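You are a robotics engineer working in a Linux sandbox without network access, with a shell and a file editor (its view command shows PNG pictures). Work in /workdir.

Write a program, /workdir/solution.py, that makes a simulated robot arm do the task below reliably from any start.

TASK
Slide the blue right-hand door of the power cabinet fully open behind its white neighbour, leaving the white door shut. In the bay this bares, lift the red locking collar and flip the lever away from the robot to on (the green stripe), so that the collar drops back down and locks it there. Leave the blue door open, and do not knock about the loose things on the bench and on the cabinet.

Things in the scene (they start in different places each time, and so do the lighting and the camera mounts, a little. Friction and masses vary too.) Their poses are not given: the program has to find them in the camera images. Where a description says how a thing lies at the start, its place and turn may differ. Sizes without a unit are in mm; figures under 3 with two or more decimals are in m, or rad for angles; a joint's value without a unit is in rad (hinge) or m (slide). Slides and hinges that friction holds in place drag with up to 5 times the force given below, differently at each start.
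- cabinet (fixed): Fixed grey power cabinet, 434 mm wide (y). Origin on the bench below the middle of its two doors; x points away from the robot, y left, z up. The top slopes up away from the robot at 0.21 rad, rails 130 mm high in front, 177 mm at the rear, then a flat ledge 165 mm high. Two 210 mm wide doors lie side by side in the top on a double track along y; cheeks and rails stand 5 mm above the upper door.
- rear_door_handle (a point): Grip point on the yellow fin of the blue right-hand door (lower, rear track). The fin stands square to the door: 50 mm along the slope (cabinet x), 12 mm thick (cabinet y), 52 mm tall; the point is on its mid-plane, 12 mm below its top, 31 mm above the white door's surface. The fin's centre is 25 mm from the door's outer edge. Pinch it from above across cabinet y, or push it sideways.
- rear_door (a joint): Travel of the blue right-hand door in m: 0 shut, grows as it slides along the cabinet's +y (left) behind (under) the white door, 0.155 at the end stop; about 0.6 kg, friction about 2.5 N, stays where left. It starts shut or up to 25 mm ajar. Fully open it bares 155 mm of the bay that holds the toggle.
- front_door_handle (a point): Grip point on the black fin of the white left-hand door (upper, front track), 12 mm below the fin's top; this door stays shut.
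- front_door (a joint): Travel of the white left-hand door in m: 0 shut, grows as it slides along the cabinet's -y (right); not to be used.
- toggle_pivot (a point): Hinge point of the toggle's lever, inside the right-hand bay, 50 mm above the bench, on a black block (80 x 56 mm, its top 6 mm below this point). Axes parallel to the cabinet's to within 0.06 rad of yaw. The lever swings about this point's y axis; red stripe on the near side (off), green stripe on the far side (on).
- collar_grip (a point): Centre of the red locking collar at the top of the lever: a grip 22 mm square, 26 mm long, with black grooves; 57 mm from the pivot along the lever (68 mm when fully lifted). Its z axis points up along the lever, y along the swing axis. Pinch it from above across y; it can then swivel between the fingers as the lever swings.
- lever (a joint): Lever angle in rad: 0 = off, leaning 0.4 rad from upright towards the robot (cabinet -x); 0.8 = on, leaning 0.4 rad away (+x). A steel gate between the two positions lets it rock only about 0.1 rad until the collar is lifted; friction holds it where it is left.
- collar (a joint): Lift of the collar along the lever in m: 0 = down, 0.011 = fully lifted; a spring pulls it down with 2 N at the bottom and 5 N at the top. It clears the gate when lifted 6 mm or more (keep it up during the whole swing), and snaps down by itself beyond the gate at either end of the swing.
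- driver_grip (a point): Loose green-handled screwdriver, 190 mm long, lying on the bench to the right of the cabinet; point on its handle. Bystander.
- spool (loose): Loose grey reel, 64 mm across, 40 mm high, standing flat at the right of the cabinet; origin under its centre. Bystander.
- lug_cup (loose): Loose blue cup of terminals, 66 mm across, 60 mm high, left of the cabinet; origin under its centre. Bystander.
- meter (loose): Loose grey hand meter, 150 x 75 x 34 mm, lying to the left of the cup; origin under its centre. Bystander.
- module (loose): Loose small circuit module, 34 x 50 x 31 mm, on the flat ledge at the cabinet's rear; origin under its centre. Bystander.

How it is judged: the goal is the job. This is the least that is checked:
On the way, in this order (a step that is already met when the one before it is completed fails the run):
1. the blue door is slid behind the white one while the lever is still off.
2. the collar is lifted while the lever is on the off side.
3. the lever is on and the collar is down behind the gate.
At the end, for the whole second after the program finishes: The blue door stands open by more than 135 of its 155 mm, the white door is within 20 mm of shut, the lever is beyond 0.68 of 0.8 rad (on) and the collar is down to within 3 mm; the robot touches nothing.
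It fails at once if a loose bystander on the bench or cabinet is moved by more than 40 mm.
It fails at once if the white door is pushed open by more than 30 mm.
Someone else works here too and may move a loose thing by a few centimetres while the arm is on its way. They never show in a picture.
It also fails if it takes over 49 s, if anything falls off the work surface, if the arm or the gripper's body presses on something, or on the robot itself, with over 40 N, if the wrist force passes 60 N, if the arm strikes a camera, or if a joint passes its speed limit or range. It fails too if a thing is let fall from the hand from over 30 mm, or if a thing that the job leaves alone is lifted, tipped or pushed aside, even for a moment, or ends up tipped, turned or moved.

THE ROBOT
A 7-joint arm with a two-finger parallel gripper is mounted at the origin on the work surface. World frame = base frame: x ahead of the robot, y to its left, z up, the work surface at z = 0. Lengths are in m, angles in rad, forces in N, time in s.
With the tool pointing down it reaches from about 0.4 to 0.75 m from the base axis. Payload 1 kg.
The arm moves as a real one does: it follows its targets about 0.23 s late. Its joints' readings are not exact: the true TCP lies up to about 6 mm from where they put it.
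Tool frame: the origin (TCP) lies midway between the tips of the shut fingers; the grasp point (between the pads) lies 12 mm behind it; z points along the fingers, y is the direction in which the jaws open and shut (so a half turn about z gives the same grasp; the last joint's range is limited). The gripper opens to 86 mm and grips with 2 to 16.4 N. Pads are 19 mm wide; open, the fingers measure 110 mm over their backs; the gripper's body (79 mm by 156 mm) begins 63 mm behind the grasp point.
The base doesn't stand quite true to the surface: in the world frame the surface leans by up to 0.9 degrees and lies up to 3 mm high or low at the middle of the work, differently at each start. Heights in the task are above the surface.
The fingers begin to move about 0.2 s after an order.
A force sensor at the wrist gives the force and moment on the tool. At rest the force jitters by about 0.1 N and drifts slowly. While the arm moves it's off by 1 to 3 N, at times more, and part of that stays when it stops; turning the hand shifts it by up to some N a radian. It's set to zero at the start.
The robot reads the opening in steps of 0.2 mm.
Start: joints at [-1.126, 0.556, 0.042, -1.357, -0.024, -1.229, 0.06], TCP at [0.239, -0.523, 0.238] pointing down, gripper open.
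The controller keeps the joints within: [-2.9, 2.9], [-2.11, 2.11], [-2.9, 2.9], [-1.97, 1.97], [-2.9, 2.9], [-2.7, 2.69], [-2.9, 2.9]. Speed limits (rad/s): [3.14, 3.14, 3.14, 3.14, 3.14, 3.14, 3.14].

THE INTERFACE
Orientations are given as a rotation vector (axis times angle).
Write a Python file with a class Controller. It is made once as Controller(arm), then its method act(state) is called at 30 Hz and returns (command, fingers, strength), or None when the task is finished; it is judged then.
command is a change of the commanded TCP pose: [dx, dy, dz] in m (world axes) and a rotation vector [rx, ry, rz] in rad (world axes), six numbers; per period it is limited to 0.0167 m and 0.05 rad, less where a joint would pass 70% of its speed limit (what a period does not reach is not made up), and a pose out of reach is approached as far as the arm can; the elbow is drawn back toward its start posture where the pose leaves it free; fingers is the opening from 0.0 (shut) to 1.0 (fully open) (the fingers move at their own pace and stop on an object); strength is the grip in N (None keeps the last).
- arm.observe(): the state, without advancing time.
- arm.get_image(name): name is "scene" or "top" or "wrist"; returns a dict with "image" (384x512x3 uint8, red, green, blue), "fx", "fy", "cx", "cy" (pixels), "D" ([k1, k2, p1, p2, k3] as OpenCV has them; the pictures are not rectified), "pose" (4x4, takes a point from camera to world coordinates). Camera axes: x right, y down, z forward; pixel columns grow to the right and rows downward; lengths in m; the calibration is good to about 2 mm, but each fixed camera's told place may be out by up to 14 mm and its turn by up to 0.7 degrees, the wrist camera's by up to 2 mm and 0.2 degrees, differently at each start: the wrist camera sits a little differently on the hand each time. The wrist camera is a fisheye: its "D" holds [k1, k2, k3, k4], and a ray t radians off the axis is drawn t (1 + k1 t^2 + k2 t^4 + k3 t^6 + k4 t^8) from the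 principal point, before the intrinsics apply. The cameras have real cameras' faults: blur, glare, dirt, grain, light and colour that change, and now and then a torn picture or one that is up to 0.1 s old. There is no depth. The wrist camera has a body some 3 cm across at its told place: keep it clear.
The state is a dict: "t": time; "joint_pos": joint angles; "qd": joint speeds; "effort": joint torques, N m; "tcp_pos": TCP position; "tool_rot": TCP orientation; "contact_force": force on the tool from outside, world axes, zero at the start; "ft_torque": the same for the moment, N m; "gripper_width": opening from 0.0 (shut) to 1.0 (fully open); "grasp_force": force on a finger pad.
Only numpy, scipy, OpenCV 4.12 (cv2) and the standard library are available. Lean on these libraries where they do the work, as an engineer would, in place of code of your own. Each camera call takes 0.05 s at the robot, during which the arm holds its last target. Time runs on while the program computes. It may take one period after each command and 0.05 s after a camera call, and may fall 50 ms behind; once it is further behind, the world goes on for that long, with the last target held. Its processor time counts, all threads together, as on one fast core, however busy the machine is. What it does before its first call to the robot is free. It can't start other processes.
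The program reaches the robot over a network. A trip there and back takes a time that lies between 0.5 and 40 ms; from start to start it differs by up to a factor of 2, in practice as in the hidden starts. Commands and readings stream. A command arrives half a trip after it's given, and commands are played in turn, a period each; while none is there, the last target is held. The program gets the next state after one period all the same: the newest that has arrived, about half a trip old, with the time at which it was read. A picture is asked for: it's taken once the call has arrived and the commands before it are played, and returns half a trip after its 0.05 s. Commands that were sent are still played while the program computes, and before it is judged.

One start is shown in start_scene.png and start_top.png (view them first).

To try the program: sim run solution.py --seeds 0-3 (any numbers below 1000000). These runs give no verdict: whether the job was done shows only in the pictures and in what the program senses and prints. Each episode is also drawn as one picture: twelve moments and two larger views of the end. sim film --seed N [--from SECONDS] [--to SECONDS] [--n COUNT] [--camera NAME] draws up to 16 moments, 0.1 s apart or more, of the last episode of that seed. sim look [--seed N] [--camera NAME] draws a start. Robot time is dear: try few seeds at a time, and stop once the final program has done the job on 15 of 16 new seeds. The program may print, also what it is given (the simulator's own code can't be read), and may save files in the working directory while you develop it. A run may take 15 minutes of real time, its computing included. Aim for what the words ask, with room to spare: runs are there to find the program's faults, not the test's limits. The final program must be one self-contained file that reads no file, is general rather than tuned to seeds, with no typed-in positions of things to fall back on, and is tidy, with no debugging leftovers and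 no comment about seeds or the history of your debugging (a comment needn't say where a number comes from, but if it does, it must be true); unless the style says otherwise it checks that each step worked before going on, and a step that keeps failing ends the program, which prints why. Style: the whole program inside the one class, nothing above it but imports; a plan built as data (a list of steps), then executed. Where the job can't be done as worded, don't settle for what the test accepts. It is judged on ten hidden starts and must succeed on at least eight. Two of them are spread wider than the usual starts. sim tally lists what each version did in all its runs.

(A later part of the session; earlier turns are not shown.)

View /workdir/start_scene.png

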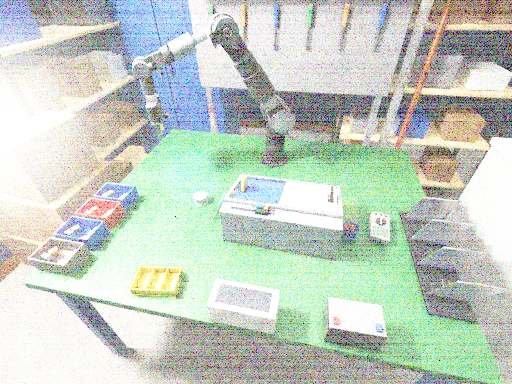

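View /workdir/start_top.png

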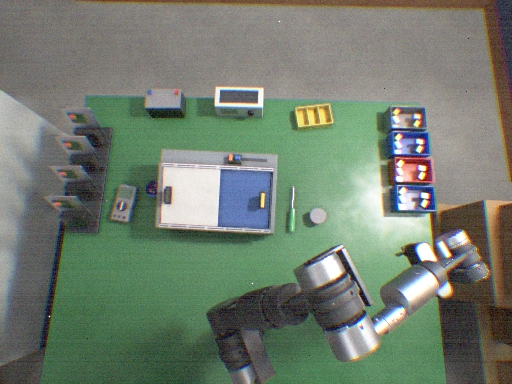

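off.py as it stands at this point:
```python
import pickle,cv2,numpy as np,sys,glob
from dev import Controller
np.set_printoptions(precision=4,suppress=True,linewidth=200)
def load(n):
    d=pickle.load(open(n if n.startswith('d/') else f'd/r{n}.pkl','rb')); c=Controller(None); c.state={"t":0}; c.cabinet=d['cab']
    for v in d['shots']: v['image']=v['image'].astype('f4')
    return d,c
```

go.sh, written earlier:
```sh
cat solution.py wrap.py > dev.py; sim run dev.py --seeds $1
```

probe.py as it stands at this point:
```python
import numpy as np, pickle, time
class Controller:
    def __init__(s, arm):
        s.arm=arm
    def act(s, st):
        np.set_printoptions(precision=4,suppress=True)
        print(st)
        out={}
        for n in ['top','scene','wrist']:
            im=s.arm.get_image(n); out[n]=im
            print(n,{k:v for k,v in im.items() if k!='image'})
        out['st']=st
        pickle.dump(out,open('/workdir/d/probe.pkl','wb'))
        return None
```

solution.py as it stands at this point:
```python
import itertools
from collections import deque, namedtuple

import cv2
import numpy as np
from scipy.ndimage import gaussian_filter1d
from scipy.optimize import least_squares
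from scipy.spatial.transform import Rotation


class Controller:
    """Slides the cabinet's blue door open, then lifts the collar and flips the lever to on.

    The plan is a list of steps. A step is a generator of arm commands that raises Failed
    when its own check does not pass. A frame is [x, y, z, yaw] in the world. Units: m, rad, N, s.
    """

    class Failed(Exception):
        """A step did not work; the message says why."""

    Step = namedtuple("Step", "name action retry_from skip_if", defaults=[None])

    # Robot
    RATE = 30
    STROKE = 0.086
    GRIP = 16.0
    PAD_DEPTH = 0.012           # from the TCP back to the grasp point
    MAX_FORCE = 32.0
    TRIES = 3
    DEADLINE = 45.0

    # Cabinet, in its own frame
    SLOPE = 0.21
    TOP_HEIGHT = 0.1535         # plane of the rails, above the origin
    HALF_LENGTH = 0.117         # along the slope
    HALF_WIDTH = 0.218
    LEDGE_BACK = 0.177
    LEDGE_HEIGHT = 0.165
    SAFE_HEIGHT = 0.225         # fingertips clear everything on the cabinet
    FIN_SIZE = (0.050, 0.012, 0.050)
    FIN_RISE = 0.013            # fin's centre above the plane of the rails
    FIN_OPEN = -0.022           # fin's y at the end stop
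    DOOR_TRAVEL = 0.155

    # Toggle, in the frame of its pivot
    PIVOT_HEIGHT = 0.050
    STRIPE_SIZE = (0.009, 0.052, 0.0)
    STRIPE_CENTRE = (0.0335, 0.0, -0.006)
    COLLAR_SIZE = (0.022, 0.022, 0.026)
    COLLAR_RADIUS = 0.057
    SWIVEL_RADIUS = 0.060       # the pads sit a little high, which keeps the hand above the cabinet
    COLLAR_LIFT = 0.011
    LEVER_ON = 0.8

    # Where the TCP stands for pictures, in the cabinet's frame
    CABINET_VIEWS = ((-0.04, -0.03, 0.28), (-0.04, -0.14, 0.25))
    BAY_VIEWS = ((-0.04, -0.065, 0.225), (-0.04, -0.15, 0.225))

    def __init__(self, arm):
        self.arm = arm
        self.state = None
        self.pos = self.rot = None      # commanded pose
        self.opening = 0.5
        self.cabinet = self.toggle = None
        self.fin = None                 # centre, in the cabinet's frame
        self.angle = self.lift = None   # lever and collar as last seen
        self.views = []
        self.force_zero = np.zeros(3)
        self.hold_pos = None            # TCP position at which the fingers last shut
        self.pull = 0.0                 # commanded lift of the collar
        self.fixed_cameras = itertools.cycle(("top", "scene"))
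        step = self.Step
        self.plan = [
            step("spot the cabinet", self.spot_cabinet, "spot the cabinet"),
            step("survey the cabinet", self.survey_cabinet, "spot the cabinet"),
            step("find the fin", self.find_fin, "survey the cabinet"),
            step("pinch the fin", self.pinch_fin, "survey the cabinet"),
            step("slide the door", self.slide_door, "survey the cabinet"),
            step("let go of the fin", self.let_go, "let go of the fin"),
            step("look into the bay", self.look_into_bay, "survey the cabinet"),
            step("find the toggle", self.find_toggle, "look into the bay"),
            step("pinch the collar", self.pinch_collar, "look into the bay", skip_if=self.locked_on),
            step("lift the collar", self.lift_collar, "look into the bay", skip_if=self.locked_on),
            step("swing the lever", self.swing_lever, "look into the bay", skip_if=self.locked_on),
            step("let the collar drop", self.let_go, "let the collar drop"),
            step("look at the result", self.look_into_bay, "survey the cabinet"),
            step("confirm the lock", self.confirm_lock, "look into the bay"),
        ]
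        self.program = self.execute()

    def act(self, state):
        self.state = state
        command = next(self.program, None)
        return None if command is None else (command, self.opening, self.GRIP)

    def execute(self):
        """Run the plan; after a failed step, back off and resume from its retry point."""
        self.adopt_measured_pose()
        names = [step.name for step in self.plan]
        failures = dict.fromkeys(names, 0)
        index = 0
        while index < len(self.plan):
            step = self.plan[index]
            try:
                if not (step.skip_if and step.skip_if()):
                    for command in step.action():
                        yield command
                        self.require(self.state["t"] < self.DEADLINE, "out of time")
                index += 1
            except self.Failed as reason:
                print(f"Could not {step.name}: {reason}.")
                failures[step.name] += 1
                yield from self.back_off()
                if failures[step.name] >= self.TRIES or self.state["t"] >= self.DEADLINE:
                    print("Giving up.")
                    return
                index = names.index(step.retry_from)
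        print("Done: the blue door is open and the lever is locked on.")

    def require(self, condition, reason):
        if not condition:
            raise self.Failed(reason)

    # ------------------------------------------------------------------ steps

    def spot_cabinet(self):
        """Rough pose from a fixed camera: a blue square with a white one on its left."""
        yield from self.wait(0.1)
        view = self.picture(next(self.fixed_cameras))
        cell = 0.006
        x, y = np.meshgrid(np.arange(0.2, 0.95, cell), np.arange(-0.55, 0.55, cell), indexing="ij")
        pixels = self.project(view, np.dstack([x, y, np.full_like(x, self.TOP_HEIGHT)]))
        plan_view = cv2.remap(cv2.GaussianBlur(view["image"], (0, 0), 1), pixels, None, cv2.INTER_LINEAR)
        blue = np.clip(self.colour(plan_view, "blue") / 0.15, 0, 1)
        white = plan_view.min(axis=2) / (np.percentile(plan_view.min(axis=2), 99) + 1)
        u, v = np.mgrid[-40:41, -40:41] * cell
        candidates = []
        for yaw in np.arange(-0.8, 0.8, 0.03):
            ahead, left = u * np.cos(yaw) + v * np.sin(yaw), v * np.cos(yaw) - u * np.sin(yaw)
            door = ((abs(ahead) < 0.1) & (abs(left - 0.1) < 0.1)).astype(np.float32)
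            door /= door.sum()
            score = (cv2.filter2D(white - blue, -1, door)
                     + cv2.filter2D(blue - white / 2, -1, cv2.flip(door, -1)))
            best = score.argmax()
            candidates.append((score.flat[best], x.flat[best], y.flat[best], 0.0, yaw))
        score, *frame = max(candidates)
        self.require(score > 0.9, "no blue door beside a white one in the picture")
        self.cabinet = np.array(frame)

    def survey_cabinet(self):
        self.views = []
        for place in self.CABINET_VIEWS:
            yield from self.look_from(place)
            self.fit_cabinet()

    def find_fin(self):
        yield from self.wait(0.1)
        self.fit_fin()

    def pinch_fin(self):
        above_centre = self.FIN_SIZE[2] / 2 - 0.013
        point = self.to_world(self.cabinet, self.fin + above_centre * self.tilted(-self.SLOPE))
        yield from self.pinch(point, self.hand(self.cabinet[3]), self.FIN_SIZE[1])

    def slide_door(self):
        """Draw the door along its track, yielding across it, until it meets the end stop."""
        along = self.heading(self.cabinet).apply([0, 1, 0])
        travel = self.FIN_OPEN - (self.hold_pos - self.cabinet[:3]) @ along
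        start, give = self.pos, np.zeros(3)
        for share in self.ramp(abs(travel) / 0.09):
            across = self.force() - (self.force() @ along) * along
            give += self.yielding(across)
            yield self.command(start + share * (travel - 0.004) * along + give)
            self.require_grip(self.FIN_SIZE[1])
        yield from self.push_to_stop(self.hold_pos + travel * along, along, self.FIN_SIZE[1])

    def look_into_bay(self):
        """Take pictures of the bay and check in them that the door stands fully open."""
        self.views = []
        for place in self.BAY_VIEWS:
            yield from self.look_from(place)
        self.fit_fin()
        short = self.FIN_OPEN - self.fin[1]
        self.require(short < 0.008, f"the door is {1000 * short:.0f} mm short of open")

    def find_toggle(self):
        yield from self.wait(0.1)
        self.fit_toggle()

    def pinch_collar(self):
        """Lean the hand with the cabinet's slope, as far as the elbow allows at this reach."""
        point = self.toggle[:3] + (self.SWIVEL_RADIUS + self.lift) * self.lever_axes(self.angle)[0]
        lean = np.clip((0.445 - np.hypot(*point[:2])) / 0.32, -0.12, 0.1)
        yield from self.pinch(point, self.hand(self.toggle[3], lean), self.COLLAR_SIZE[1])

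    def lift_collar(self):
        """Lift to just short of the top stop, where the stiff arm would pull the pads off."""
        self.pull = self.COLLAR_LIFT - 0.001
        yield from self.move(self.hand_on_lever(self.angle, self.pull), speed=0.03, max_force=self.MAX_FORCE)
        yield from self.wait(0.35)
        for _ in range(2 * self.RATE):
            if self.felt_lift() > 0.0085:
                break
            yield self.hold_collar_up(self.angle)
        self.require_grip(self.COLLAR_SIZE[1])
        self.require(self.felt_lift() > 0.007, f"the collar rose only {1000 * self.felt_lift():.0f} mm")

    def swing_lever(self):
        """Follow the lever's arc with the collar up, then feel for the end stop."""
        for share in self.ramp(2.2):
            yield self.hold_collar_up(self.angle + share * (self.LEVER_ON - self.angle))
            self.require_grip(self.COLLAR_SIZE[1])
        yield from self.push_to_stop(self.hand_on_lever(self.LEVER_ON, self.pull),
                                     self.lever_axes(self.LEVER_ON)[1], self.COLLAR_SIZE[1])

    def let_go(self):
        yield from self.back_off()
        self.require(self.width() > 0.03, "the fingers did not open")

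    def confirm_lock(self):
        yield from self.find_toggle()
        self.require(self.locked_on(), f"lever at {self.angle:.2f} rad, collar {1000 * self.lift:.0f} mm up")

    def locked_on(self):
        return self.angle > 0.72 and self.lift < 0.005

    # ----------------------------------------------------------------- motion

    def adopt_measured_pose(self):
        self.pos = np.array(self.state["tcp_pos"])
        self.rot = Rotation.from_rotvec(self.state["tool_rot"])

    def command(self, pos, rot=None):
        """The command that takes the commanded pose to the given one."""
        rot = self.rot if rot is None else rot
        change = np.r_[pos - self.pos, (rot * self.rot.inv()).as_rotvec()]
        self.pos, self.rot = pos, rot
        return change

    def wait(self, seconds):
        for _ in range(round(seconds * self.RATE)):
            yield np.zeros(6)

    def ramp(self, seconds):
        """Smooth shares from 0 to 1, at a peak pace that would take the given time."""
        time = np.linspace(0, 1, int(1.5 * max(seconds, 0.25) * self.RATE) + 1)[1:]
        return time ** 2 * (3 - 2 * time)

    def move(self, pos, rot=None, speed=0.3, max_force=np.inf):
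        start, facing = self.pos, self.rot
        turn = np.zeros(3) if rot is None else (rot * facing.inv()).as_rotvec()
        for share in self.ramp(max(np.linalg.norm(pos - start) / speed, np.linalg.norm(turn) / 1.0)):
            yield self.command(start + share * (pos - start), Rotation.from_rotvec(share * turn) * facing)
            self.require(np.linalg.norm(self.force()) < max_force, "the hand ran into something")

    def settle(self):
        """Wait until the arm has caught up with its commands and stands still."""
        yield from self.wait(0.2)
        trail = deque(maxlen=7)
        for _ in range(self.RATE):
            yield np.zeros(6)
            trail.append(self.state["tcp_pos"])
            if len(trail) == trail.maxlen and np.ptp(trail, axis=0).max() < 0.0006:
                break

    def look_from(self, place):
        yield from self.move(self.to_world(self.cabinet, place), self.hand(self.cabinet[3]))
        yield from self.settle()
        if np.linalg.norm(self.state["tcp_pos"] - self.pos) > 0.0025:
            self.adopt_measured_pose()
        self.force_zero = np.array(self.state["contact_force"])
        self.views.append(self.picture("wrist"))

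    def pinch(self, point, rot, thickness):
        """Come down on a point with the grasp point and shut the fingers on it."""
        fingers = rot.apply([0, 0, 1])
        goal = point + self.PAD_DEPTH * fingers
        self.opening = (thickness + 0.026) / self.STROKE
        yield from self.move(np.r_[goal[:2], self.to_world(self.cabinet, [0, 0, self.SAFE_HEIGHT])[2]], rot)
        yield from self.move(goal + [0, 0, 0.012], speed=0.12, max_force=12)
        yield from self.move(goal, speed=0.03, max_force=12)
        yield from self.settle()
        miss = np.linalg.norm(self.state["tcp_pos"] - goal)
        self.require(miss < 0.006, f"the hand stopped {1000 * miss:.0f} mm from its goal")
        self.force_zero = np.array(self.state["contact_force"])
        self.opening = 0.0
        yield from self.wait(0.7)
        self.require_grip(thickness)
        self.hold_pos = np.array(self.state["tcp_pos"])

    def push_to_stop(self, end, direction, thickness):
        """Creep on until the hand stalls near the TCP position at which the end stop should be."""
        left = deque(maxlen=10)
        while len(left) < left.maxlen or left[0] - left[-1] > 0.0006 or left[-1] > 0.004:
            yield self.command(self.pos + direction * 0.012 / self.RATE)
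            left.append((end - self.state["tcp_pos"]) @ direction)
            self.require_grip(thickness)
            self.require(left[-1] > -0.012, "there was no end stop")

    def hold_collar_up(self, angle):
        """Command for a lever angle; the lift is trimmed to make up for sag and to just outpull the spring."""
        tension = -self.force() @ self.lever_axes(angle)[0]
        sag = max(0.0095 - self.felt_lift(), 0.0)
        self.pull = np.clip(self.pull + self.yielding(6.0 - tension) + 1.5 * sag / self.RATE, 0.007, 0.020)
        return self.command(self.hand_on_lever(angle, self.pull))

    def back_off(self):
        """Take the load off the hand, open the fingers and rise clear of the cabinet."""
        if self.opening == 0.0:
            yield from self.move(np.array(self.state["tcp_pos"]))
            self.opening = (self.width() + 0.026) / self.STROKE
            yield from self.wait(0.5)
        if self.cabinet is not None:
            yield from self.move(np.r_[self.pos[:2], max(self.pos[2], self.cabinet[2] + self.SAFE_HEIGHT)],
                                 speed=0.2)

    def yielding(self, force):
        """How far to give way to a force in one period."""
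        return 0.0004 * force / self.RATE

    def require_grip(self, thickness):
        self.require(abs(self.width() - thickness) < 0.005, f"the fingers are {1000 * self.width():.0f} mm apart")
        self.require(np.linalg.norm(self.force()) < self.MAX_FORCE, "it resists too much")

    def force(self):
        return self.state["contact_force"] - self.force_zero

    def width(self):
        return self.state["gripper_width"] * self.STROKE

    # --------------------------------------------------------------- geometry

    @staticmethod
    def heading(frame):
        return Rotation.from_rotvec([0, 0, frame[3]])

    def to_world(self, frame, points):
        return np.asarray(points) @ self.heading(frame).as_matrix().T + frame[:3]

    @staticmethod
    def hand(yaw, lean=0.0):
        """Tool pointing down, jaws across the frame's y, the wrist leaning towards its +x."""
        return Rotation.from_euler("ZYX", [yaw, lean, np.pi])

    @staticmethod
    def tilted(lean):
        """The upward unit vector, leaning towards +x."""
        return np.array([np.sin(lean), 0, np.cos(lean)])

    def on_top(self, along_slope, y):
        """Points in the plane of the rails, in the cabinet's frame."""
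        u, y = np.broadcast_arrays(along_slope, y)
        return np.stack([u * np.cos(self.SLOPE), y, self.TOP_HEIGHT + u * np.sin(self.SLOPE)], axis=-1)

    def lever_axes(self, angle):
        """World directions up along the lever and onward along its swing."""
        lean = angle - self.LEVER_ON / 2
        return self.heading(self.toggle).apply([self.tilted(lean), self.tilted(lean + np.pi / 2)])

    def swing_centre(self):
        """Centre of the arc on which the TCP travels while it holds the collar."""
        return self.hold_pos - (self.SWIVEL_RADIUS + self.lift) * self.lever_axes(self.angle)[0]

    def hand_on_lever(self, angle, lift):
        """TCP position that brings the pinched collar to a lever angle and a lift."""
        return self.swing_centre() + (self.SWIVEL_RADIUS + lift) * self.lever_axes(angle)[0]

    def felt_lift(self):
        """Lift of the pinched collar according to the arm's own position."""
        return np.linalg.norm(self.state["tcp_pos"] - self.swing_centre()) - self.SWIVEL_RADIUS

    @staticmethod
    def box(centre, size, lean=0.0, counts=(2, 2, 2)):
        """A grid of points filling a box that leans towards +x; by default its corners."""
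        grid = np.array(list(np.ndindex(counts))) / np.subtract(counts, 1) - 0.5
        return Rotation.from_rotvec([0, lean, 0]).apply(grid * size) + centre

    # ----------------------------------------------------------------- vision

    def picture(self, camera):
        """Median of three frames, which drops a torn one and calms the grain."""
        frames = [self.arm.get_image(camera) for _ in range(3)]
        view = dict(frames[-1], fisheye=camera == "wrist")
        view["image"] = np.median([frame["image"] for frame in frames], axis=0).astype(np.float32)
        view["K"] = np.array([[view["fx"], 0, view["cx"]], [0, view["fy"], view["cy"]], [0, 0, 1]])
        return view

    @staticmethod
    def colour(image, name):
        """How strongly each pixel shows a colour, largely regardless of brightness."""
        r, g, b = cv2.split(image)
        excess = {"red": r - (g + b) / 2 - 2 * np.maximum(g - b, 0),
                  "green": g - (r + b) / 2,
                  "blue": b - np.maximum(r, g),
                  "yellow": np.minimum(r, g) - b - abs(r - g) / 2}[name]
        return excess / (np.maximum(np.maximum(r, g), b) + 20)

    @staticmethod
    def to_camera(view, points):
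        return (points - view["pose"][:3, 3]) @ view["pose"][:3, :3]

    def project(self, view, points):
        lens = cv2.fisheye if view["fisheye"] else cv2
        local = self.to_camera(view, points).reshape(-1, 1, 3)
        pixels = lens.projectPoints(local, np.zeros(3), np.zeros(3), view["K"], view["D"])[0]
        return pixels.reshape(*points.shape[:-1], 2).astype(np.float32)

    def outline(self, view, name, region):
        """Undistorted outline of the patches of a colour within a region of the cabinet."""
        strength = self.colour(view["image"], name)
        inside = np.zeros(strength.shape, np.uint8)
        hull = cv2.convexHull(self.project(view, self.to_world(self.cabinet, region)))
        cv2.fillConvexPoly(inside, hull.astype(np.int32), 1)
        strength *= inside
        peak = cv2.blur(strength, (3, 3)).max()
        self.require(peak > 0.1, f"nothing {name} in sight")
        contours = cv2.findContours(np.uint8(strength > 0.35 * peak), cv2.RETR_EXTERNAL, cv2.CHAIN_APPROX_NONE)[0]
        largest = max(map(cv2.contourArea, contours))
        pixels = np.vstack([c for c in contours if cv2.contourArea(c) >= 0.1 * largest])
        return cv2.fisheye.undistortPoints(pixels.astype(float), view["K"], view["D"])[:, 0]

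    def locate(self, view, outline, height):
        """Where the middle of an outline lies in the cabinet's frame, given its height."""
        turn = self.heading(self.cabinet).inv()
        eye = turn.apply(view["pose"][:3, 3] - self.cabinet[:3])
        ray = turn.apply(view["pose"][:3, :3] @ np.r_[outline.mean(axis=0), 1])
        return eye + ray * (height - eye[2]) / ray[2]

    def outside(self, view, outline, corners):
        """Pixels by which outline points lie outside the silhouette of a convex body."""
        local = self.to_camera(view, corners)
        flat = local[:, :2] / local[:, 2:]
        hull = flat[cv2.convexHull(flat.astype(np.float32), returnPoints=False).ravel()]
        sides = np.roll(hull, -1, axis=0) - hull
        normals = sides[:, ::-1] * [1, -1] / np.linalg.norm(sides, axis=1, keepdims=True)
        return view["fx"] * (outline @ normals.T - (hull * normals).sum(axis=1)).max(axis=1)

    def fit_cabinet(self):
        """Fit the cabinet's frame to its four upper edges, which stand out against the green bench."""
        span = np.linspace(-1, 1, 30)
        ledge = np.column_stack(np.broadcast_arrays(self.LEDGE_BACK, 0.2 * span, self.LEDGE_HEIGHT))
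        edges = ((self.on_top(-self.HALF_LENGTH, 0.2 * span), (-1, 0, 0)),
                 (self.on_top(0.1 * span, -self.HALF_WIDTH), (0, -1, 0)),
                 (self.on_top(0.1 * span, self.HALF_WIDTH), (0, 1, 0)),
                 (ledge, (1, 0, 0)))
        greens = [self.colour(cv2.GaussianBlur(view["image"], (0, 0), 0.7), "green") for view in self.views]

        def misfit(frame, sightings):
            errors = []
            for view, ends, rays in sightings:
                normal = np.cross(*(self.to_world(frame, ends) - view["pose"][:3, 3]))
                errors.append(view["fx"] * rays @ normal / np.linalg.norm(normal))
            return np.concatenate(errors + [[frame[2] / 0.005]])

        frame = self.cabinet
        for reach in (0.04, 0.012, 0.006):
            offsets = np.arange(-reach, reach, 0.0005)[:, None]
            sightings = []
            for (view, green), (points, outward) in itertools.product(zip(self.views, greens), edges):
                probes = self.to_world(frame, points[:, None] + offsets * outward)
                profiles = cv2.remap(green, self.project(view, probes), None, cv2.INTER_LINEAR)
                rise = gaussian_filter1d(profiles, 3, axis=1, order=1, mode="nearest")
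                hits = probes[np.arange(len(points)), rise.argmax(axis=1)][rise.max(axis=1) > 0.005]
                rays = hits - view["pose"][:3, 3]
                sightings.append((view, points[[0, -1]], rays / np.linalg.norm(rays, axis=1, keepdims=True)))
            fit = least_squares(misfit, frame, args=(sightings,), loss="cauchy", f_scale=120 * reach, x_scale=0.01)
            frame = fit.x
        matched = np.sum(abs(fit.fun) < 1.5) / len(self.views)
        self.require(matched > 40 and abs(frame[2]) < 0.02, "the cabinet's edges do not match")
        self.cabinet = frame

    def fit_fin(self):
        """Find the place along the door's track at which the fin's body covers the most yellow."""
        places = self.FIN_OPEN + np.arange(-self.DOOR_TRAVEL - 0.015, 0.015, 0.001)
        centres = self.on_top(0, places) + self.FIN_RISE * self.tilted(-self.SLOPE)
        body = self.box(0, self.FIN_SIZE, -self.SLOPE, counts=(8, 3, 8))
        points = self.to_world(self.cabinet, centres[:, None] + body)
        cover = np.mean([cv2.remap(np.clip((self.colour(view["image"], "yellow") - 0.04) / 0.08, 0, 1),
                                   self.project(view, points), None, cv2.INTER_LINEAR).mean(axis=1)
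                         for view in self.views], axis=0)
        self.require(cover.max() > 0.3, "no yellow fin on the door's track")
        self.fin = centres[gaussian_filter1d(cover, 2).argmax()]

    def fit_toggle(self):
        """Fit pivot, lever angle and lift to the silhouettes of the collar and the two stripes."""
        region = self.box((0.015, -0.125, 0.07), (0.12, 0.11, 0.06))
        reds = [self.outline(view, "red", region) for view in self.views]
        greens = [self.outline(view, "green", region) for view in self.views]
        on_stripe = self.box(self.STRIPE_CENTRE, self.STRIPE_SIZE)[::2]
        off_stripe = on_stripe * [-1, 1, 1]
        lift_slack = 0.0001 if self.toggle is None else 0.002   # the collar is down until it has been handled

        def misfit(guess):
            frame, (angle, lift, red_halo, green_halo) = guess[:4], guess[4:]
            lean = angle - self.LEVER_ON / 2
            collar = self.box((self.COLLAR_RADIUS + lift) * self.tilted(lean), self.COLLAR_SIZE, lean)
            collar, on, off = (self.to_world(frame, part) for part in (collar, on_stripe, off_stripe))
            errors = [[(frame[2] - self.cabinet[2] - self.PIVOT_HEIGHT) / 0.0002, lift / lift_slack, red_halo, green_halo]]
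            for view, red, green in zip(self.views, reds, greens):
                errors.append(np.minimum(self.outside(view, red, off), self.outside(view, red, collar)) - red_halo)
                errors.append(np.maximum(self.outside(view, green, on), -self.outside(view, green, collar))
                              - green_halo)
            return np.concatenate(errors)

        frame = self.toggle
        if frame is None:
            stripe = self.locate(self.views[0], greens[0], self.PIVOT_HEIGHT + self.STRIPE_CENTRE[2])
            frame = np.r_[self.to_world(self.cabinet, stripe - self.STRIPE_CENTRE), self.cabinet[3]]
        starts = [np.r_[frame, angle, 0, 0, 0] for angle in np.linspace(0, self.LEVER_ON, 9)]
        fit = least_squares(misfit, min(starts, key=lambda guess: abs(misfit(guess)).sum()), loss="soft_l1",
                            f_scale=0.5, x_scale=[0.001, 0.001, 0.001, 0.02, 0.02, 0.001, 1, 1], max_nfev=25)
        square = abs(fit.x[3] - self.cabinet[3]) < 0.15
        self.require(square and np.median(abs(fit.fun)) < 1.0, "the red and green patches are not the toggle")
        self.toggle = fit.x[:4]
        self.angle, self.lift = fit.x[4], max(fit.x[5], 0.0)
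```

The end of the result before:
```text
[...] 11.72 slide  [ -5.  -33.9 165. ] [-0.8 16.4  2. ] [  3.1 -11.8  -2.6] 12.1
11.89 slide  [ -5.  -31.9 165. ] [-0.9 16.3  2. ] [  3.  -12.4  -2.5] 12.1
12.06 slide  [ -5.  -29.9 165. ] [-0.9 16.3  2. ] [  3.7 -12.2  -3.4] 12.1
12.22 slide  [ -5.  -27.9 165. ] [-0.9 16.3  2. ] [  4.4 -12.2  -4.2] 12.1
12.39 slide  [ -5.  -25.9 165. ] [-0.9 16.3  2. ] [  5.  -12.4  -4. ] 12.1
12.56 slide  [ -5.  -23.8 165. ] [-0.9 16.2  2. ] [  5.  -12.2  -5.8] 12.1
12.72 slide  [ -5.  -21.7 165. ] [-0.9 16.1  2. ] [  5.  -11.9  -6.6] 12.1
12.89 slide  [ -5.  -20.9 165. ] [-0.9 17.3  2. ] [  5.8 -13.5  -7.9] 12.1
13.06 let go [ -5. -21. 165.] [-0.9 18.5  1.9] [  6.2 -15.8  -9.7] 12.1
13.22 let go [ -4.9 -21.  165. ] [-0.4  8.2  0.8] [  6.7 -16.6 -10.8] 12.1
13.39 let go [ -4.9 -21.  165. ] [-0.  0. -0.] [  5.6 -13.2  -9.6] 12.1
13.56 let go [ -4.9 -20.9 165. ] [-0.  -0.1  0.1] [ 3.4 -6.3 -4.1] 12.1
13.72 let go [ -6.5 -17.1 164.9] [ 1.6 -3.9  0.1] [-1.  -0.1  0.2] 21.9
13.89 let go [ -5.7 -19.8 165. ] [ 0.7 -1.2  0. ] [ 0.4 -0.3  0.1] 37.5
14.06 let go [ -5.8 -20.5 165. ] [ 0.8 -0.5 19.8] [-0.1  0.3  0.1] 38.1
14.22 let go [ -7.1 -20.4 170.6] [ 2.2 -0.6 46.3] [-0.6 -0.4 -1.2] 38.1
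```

```bash
cd /workdir; python3 - <<'E'
s=open('solution.py').read()
s=s.replace("left = deque(maxlen=10)","left = deque(maxlen=16)").replace("left[0] - left[-1] > 0.0006","left[-10] - left[-1] > 0.0006")
open('solution.py','w').write(s)
E
sh go.sh 1,5,6,7,8
```

```text
seed 1: ran (31.97 s, 0.14 s of it while the program computed)
  peaks (forces smoothed over 0.04 s; joint_speed as a share of its limit): {'wrist_N': 13.7, 'joint_speed': 0.16}
  printed:
    3.9 cab [ 0.5249  0.012  -0.0058  0.1632] [ 0.0009 -0.008  -0.0058  0.0032] n 107 med 0.17 in 0.99
    5.7 cab [ 0.5244  0.012  -0.0056  0.1637] [-0.0005  0.0001  0.0002  0.0005] n 211 med 0.24 in 1.00
    6.0 fin [-0.0027 -0.161   0.1662] cover 0.89
    15.9 fin [-0.0027 -0.018   0.1662] cover 0.89
    16.2 tog [-0.0008 -0.1296  0.0501] -0.019 [ 0.0048  0.     -0.9663 -0.0725] n 322 med 0.41 in 0.99
    30.4 fin [-0.0027 -0.018   0.1662] cover 0.89
    30.7 tog [-0.0009 -0.1292  0.05  ] -0.014 [ 0.8074  0.0035 -0.5716 -0.1415] n 335 med 0.42 in 0.97
    Done: the blue door is open and the lever is locked on.
    file 0.524_0.012 q4 -1.76 {'survey the cabinet': 5.4, 'pinch the fin': 5.7, 'slide the door': 11.9, 'let go of the fin': 13.8, 'pinch the collar': 6.7, 'lift the collar': 8.0, 'swing the lever': 14.7, 'let the collar drop': 12.5}
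seed 5: ran (30.92 s, 0.12 s of it while the program computed)
  peaks (forces smoothed over 0.04 s; joint_speed as a share of its limit): {'wrist_N': 13.81, 'joint_speed': 0.2}
  printed:
    4.2 cab [ 0.4741  0.1342 -0.0043 -0.0308] [-0.0019  0.0122 -0.0043  0.0192] n 108 med 0.23 in 1.00
    6.0 cab [ 0.4741  0.1338 -0.0045 -0.0316] [-0.     -0.0005 -0.0002 -0.0008] n 203 med 0.28 in 0.98
    6.3 fin [-0.0027 -0.173   0.1662] cover 0.86
    16.0 fin [-0.0027 -0.018   0.1662] cover 0.76
    16.3 tog [-0.0076 -0.1306  0.0499] -0.045 [ 0.0229 -0.     -0.6612 -0.2103] n 334 med 0.42 in 0.95
    29.3 fin [-0.0027 -0.018   0.1662] cover 0.77
    29.6 tog [-0.0073 -0.1306  0.05  ] -0.048 [ 0.7937  0.0004 -0.3019 -0.412 ] n 408 med 0.38 in 0.99
    Done: the blue door is open and the lever is locked on.
    file 0.474_0.134 q4 -1.91 {'survey the cabinet': 4.1, 'slide the door': 10.1, 'let go of the fin': 12.9, 'lift the collar': 5.0, 'swing the lever': 14.9, 'let the collar drop': 10.8}
seed 6: ran (31.34 s, 0.16 s of it while the program computed)
  peaks (forces smoothed over 0.04 s; joint_speed as a share of its limit): {'wrist_N': 15.3, 'joint_speed': 0.26}
  printed:
    3.7 cab [ 0.6285 -0.1008 -0.0035  0.0827] [-0.0095  0.0112 -0.0035  0.0427] n 107 med 0.24 in 0.98
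    5.6 cab [ 0.6284 -0.101  -0.0033  0.0822] [-0.0002 -0.0002  0.0002 -0.0005] n 211 med 0.25 in 0.98
    5.9 fin [-0.0027 -0.166   0.1662] cover 0.84
    16.5 fin [-0.0027 -0.015   0.1662] cover 0.64
    16.8 tog [ 0.02   -0.1258  0.0501] -0.018 [-0.0071  0.     -1.3363 -0.0657] n 342 med 0.55 in 0.91
    29.8 fin [-0.0027 -0.015   0.1662] cover 0.65
    30.0 tog [ 0.0202 -0.1254  0.05  ] -0.023 [ 0.8039  0.0015 -0.941  -0.1446] n 334 med 0.53 in 0.99
    Done: the blue door is open and the lever is locked on.
    file 0.628_-0.101 q4 -1.49 {'slide the door': 13.8, 'let go of the fin': 15.7, 'lift the collar': 5.7, 'swing the lever': 13.7, 'let the collar drop': 12.0, 'look at the result': 4.1}
seed 7: ran (30.77 s, 0.15 s of it while the program computed)
  peaks (forces smoothed over 0.04 s; joint_speed as a share of its limit): {'wrist_N': 18.29, 'joint_speed': 0.17}
  printed:
    3.7 cab [ 0.4584  0.0443 -0.002   0.092 ] [-0.0056  0.0123 -0.002  -0.008 ] n 107 med 0.26 in 0.96
    5.1 cab [ 0.4582  0.0441 -0.0018  0.0924] [-0.0001 -0.0002  0.0002  0.0004] n 211 med 0.26 in 0.98
    5.4 fin [-0.0027 -0.16    0.1662] cover 0.90
    15.6 fin [-0.0027 -0.017   0.1662] cover 0.75
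    15.8 tog [-0.0001 -0.1212  0.05  ] 0.05 [ 0.0113 -0.     -0.9545 -0.1466] n 322 med 0.38 in 0.98
    29.2 fin [-0.0027 -0.018   0.1662] cover 0.75
    29.5 tog [ 0.0004 -0.1213  0.05  ] 0.032 [ 0.8019  0.0011 -0.5672 -0.3903] n 348 med 0.42 in 0.94
    Done: the blue door is open and the lever is locked on.
    file 0.458_0.044 q4 -1.91 {'survey the cabinet': 4.5, 'pinch the fin': 5.5, 'slide the door': 16.4, 'let go of the fin': 19.1, 'pinch the collar': 6.2, 'lift the collar': 5.2, 'swing the lever': 18.8, 'let the collar drop': 11.9, 'look at the result': 4.5}
seed 8: ran (32.52 s, 0.2 s of it while the program computed)
  peaks (forces smoothed over 0.04 s; joint_speed as a share of its limit): {'wrist_N': 15.22, 'joint_speed': 0.28}
  printed:
    4.5 cab [ 0.4101  0.2153 -0.0042  0.5907] [-0.0179  0.0093 -0.0042  0.0107] n 105 med 0.18 in 0.97
    5.9 cab [ 0.4097  0.2157 -0.0045  0.591 ] [-0.0004  0.0004 -0.0004  0.0003] n 206 med 0.25 in 0.97
    6.2 fin [-0.0027 -0.175   0.1662] cover 0.87
    16.8 fin [-0.0027 -0.019   0.1662] cover 0.90
    17.1 tog [ 0.0168 -0.1304  0.0501] -0.019 [-0.0018  0.     -0.667  -0.0661] n 325 med 0.44 in 0.99
    30.9 fin [-0.0027 -0.019   0.1662] cover 0.90
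    31.2 tog [ 0.0172 -0.1299  0.05  ] -0.015 [ 0.7942  0.0005 -0.4458 -0.1324] n 346 med 0.46 in 0.96
    Done: the blue door is open and the lever is locked on.
    file 0.410_0.216 q4 -1.95 {'survey the cabinet': 4.8, 'slide the door': 13.1, 'let go of the fin': 15.4, 'pinch the collar': 5.0, 'lift the collar': 8.2, 'swing the lever': 14.5, 'let the collar drop': 10.6}
seed 1 drawn, picture: /workdir/pics/film_18_1.png
seed 5 drawn, picture: /workdir/pics/film_18_5.png
seed 6 drawn, picture: /workdir/pics/film_18_6.png
seed 7 drawn, picture: /workdir/pics/film_18_7.png
seed 8 drawn, picture: /workdir/pics/film_18_8.png
5 run
```

```bash
cd /workdir; python3 - <<'E'
from off import *
for n in ('0.410_0.216','0.458_0.044','0.474_0.134'):
    d,c=load(n); m={}
    for st,p,cur,*_ in d['log']:
        if st['joint_pos'][3]<m.get(cur,(0,))[0]: m[cur]=(round(st['joint_pos'][3],2),round(st['t'],1),round(np.hypot(*p[:2]),3))
    print({k:tuple(map(float,v)) for k,v in m.items() if v[0]<-1.82})
E
mkdir -p lk; for s in $(seq 100 135); do f=$(sim look --seed $s --camera top | sed 's/picture: //'); mv $f lk/$s.png; done
python3 -c "
import cv2,numpy as np
ims=[cv2.resize(cv2.imread(f'lk/{i}.png')[40:350,50:480],(322,232),interpolation=cv2.INTER_AREA) for i in range(100,136)]
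cv2.imwrite('m.png',np.vstack([np.hstack(ims[i:i+6]) for i in range(0,36,6)]))"
```

View /workdir/m.png

```text
{'survey the cabinet': (-1.95, 2.6, 0.36), 'pinch the collar': (-1.89, 19.5, 0.489), 'lift the collar': (-1.89, 21.7, 0.485), 'swing the lever': (-1.89, 22.3, 0.49)}
{'survey the cabinet': (-1.87, 2.5, 0.407), 'pinch the collar': (-1.91, 19.3, 0.454), 'lift the collar': (-1.91, 20.1, 0.451), 'swing the lever': (-1.91, 20.8, 0.456)}
{'survey the cabinet': (-1.9, 2.8, 0.409), 'pinch the collar': (-1.91, 19.8, 0.44), 'lift the collar': (-1.91, 20.6, 0.436), 'swing the lever': (-1.91, 21.3, 0.443)}
```

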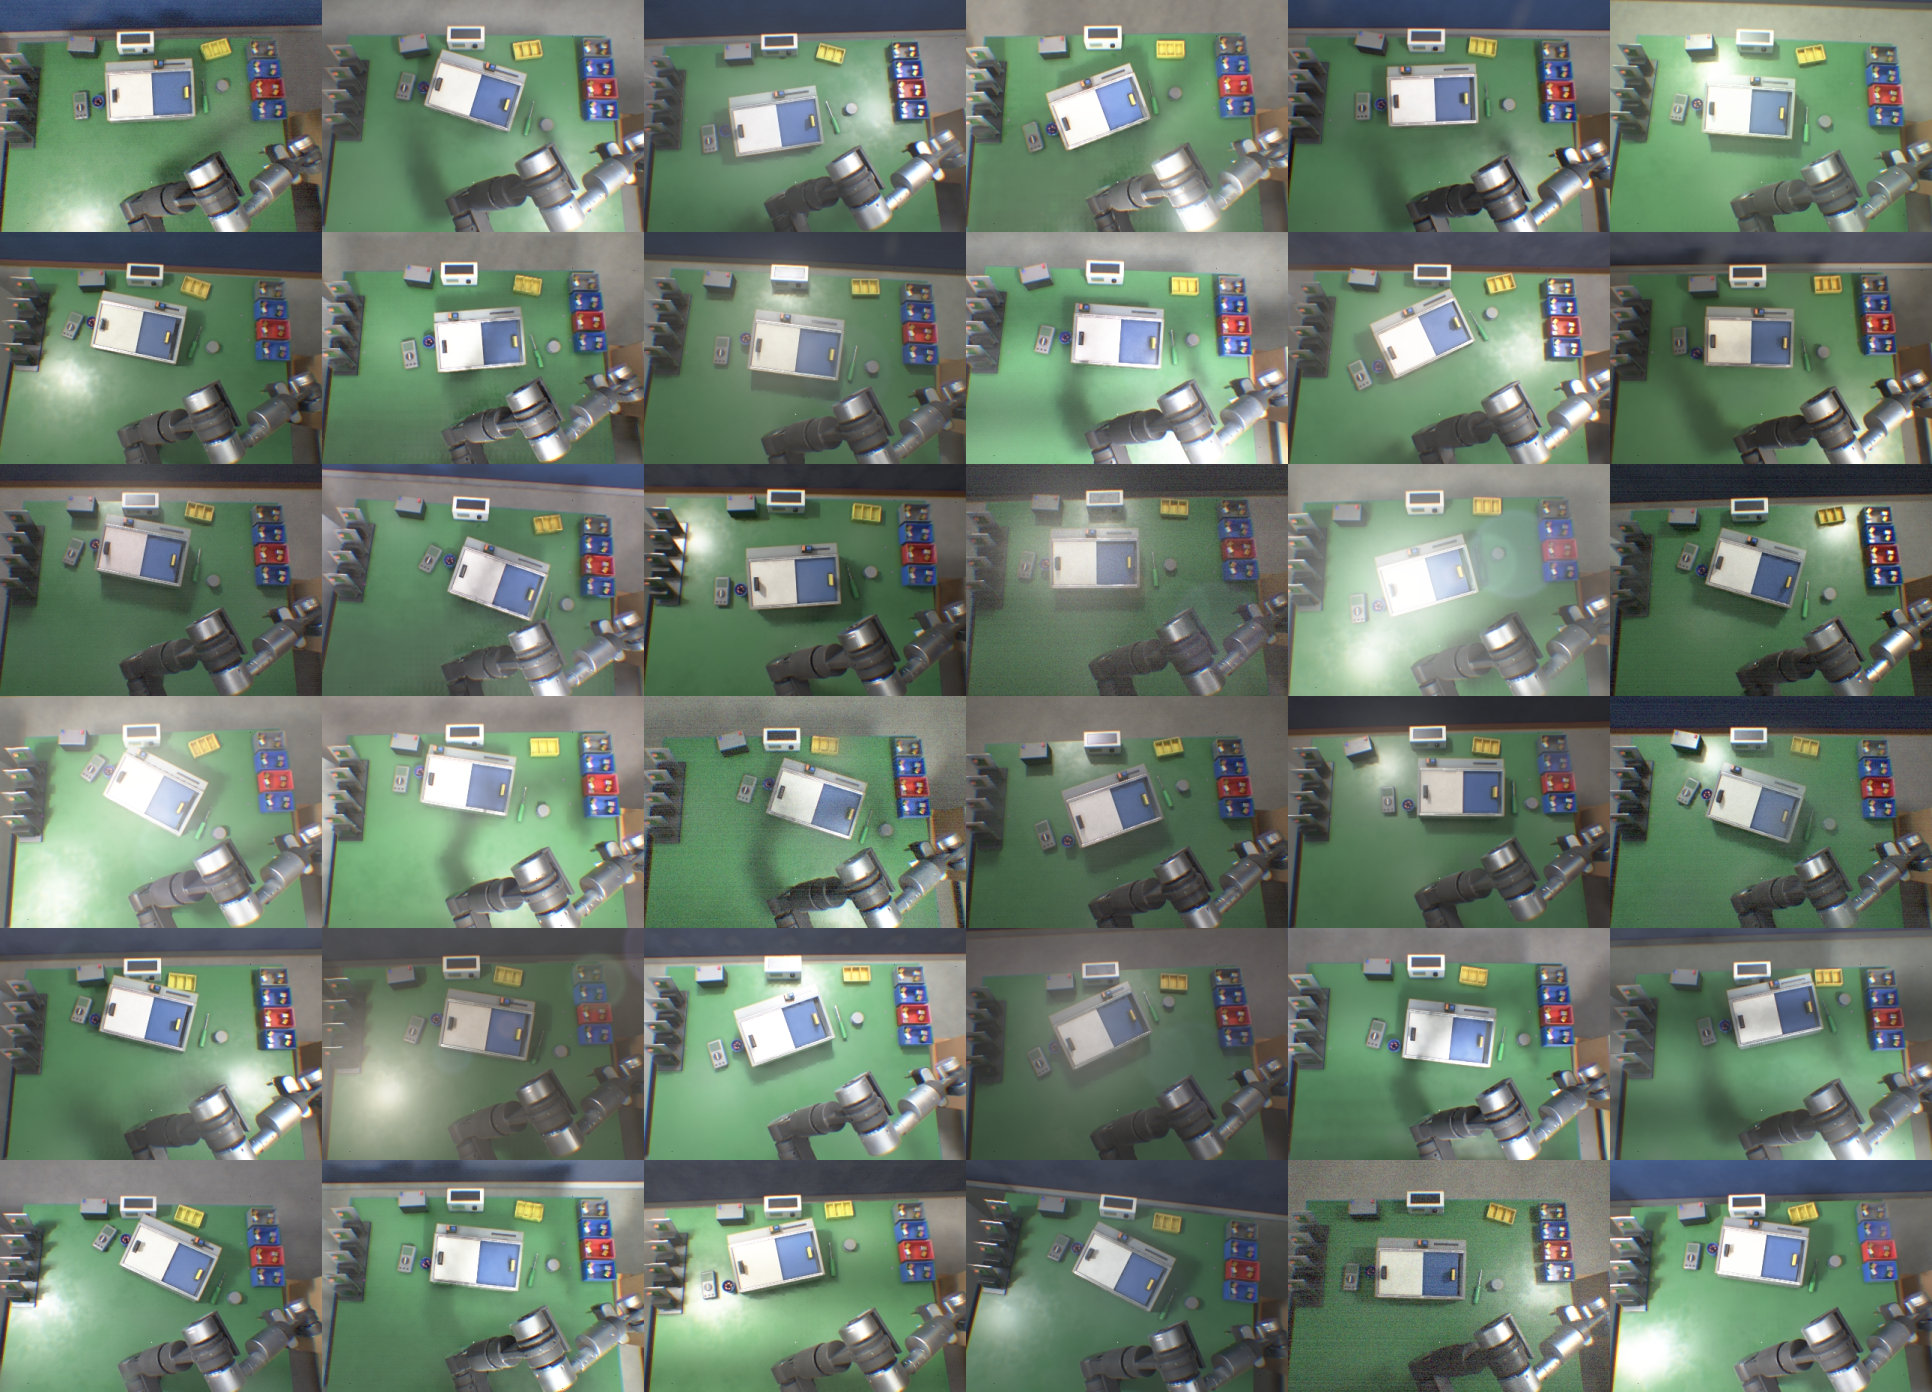

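```bash
cd /workdir; python3 - <<'E'
s=open('solution.py').read()
def rep(a,b):
    global s
    assert s.count(a)==1,a
    s=s.replace(a,b)
rep("np.arange(0.2, 0.95, cell), np.arange(-0.55, 0.55, cell)","np.arange(0.1, 0.95, cell), np.arange(-0.6, 0.6, cell)")
rep("np.arange(-0.8, 0.8, 0.03)","np.arange(-1.1, 1.1, 0.03)")
rep('''        start, facing = self.pos, self.rot
''','''        """Go to a pose on an arc about the base, so that long moves do not cut inside the arm's reach."""
        start, facing = self.pos, self.rot
        first, last = (np.array([np.hypot(x, y), np.arctan2(y, x), z]) for x, y, z in (start, pos))
''')
rep('''            yield self.command(start + share * (pos - start), Rotation.from_rotvec(share * turn) * facing)
''','''            reach, bearing, height = first + share * (last - first)
            yield self.command(np.array([reach * np.cos(bearing), reach * np.sin(bearing), height]),
                               Rotation.from_rotvec(share * turn) * facing)
''')
open('solution.py','w').write(s)
E
cat > t12.py <<'E'
import pickle,cv2,numpy as np,time
s=open('solution.py').read().replace('        self.require(score > 0.9','        self.sc=score;self.require(score > 0.9'); ns={}; exec(s,ns)
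P=pickle.load(open('d/probe.pkl','rb')); out=[]
class A:
    def get_image(s,n): return dict(P[s.n],image=s.im)
for i in list(range(100,136))+['start_top','start_scene']:
    a=A(); a.n='scene' if i=='start_scene' else 'top'; im=cv2.imread(f'lk/{i}.png' if type(i)==int else i+'.png'); a.im=im[...,::-1].copy(); c=ns['Controller'](a); t=time.time()
    try: list(c.spot_cabinet())
    except Exception as e: print(i,e,c.sc); continue
    print(i,round(c.sc,2),c.cabinet.round(2),round(time.time()-t,2),end=' | ')
    px=c.project(c.picture(a.n),c.to_world(c.cabinet,c.on_top([-.117,.117,.117,-.117],[-.218,-.218,.218,.218])))
    cv2.polylines(im,[px.astype('i4')],True,(0,0,255)); out.append(im[70:280,110:390])
while len(out)%7: out.append(out[0]*0)
cv2.imwrite('m.png',np.vstack([np.hstack(out[i:i+7]) for i in range(0,len(out),7)]))
E
python3 t12.py
```

View /workdir/m.png

```text
100 1.62 [ 0.59 -0.03  0.    0.04] 0.29 | 101 1.63 [ 0.59 -0.04  0.   -0.32] 0.29 | 102 1.56 [0.43 0.06 0.   0.13] 0.28 | 103 1.52 [0.51 0.05 0.   0.34] 0.32 | 104 1.56 [0.56 0.   0.   0.04] 0.31 | 105 1.35 [ 0.5   0.03  0.   -0.11] 0.28 | 106 1.5 [ 0.56  0.04  0.   -0.2 ] 0.29 | 107 1.59 [ 0.5  -0.06  0.    0.04] 0.28 | 108 1.44 [ 0.47 -0.03  0.   -0.17] 0.28 | 109 1.51 [ 0.51 -0.03  0.   -0.11] 0.28 | 110 1.5 [0.53 0.04 0.   0.43] 0.3 | 111 1.56 [ 0.51  0.02  0.   -0.05] 0.29 | 112 1.55 [ 0.6   0.01  0.   -0.2 ] 0.28 | 113 1.53 [ 0.46 -0.14  0.   -0.38] 0.3 | 114 1.57 [ 0.47 -0.02  0.    0.04] 0.29 | 115 1.18 [ 0.56  0.08  0.   -0.05] 0.27 | 116 0.97 [0.48 0.02 0.   0.28] 0.27 | 117 1.61 [ 0.51  0.    0.   -0.29] 0.28 | 118 1.04 [ 0.57 -0.04  0.   -0.5 ] 0.28 | 119 1.56 [ 0.62 -0.01  0.   -0.17] 0.28 | 120 1.49 [ 0.52 -0.13  0.   -0.35] 0.26 | 121 1.52 [ 0.49 -0.02  0.    0.31] 0.26 | 122 1.58 [ 0.57 -0.14  0.   -0.05] 0.26 | 123 1.4 [ 0.5   0.01  0.   -0.32] 0.26 | 124 1.58 [ 0.61 -0.01  0.   -0.26] 0.26 | 125 1.31 [ 0.54 -0.1   0.   -0.17] 0.27 | 126 1.49 [0.56 0.01 0.   0.31] 0.27 | 127 1.34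 [0.56 0.04 0.   0.4 ] 0.26 | 128 1.44 [ 0.5  -0.08  0.   -0.14] 0.29 | 129 1.56 [ 0.62 -0.11  0.    0.19] 0.26 | 130 1.56 [ 0.54 -0.11  0.   -0.47] 0.26 | 131 1.57 [ 0.55 -0.05  0.   -0.14] 0.26 | 132 1.51 [0.57 0.06 0.   0.16] 0.26 | 133 1.57 [ 0.5  -0.05  0.   -0.5 ] 0.31 | 134 1.54 [ 0.49  0.06  0.   -0.05] 0.3 | 135 1.59 [ 0.58 -0.04  0.   -0.17] 0.29 | start_top 1.61 [ 0.47  0.1   0.   -0.11] 0.28 | start_scene 1.1 [ 0.18 -0.52  0.   -0.86] 0.27 |
```

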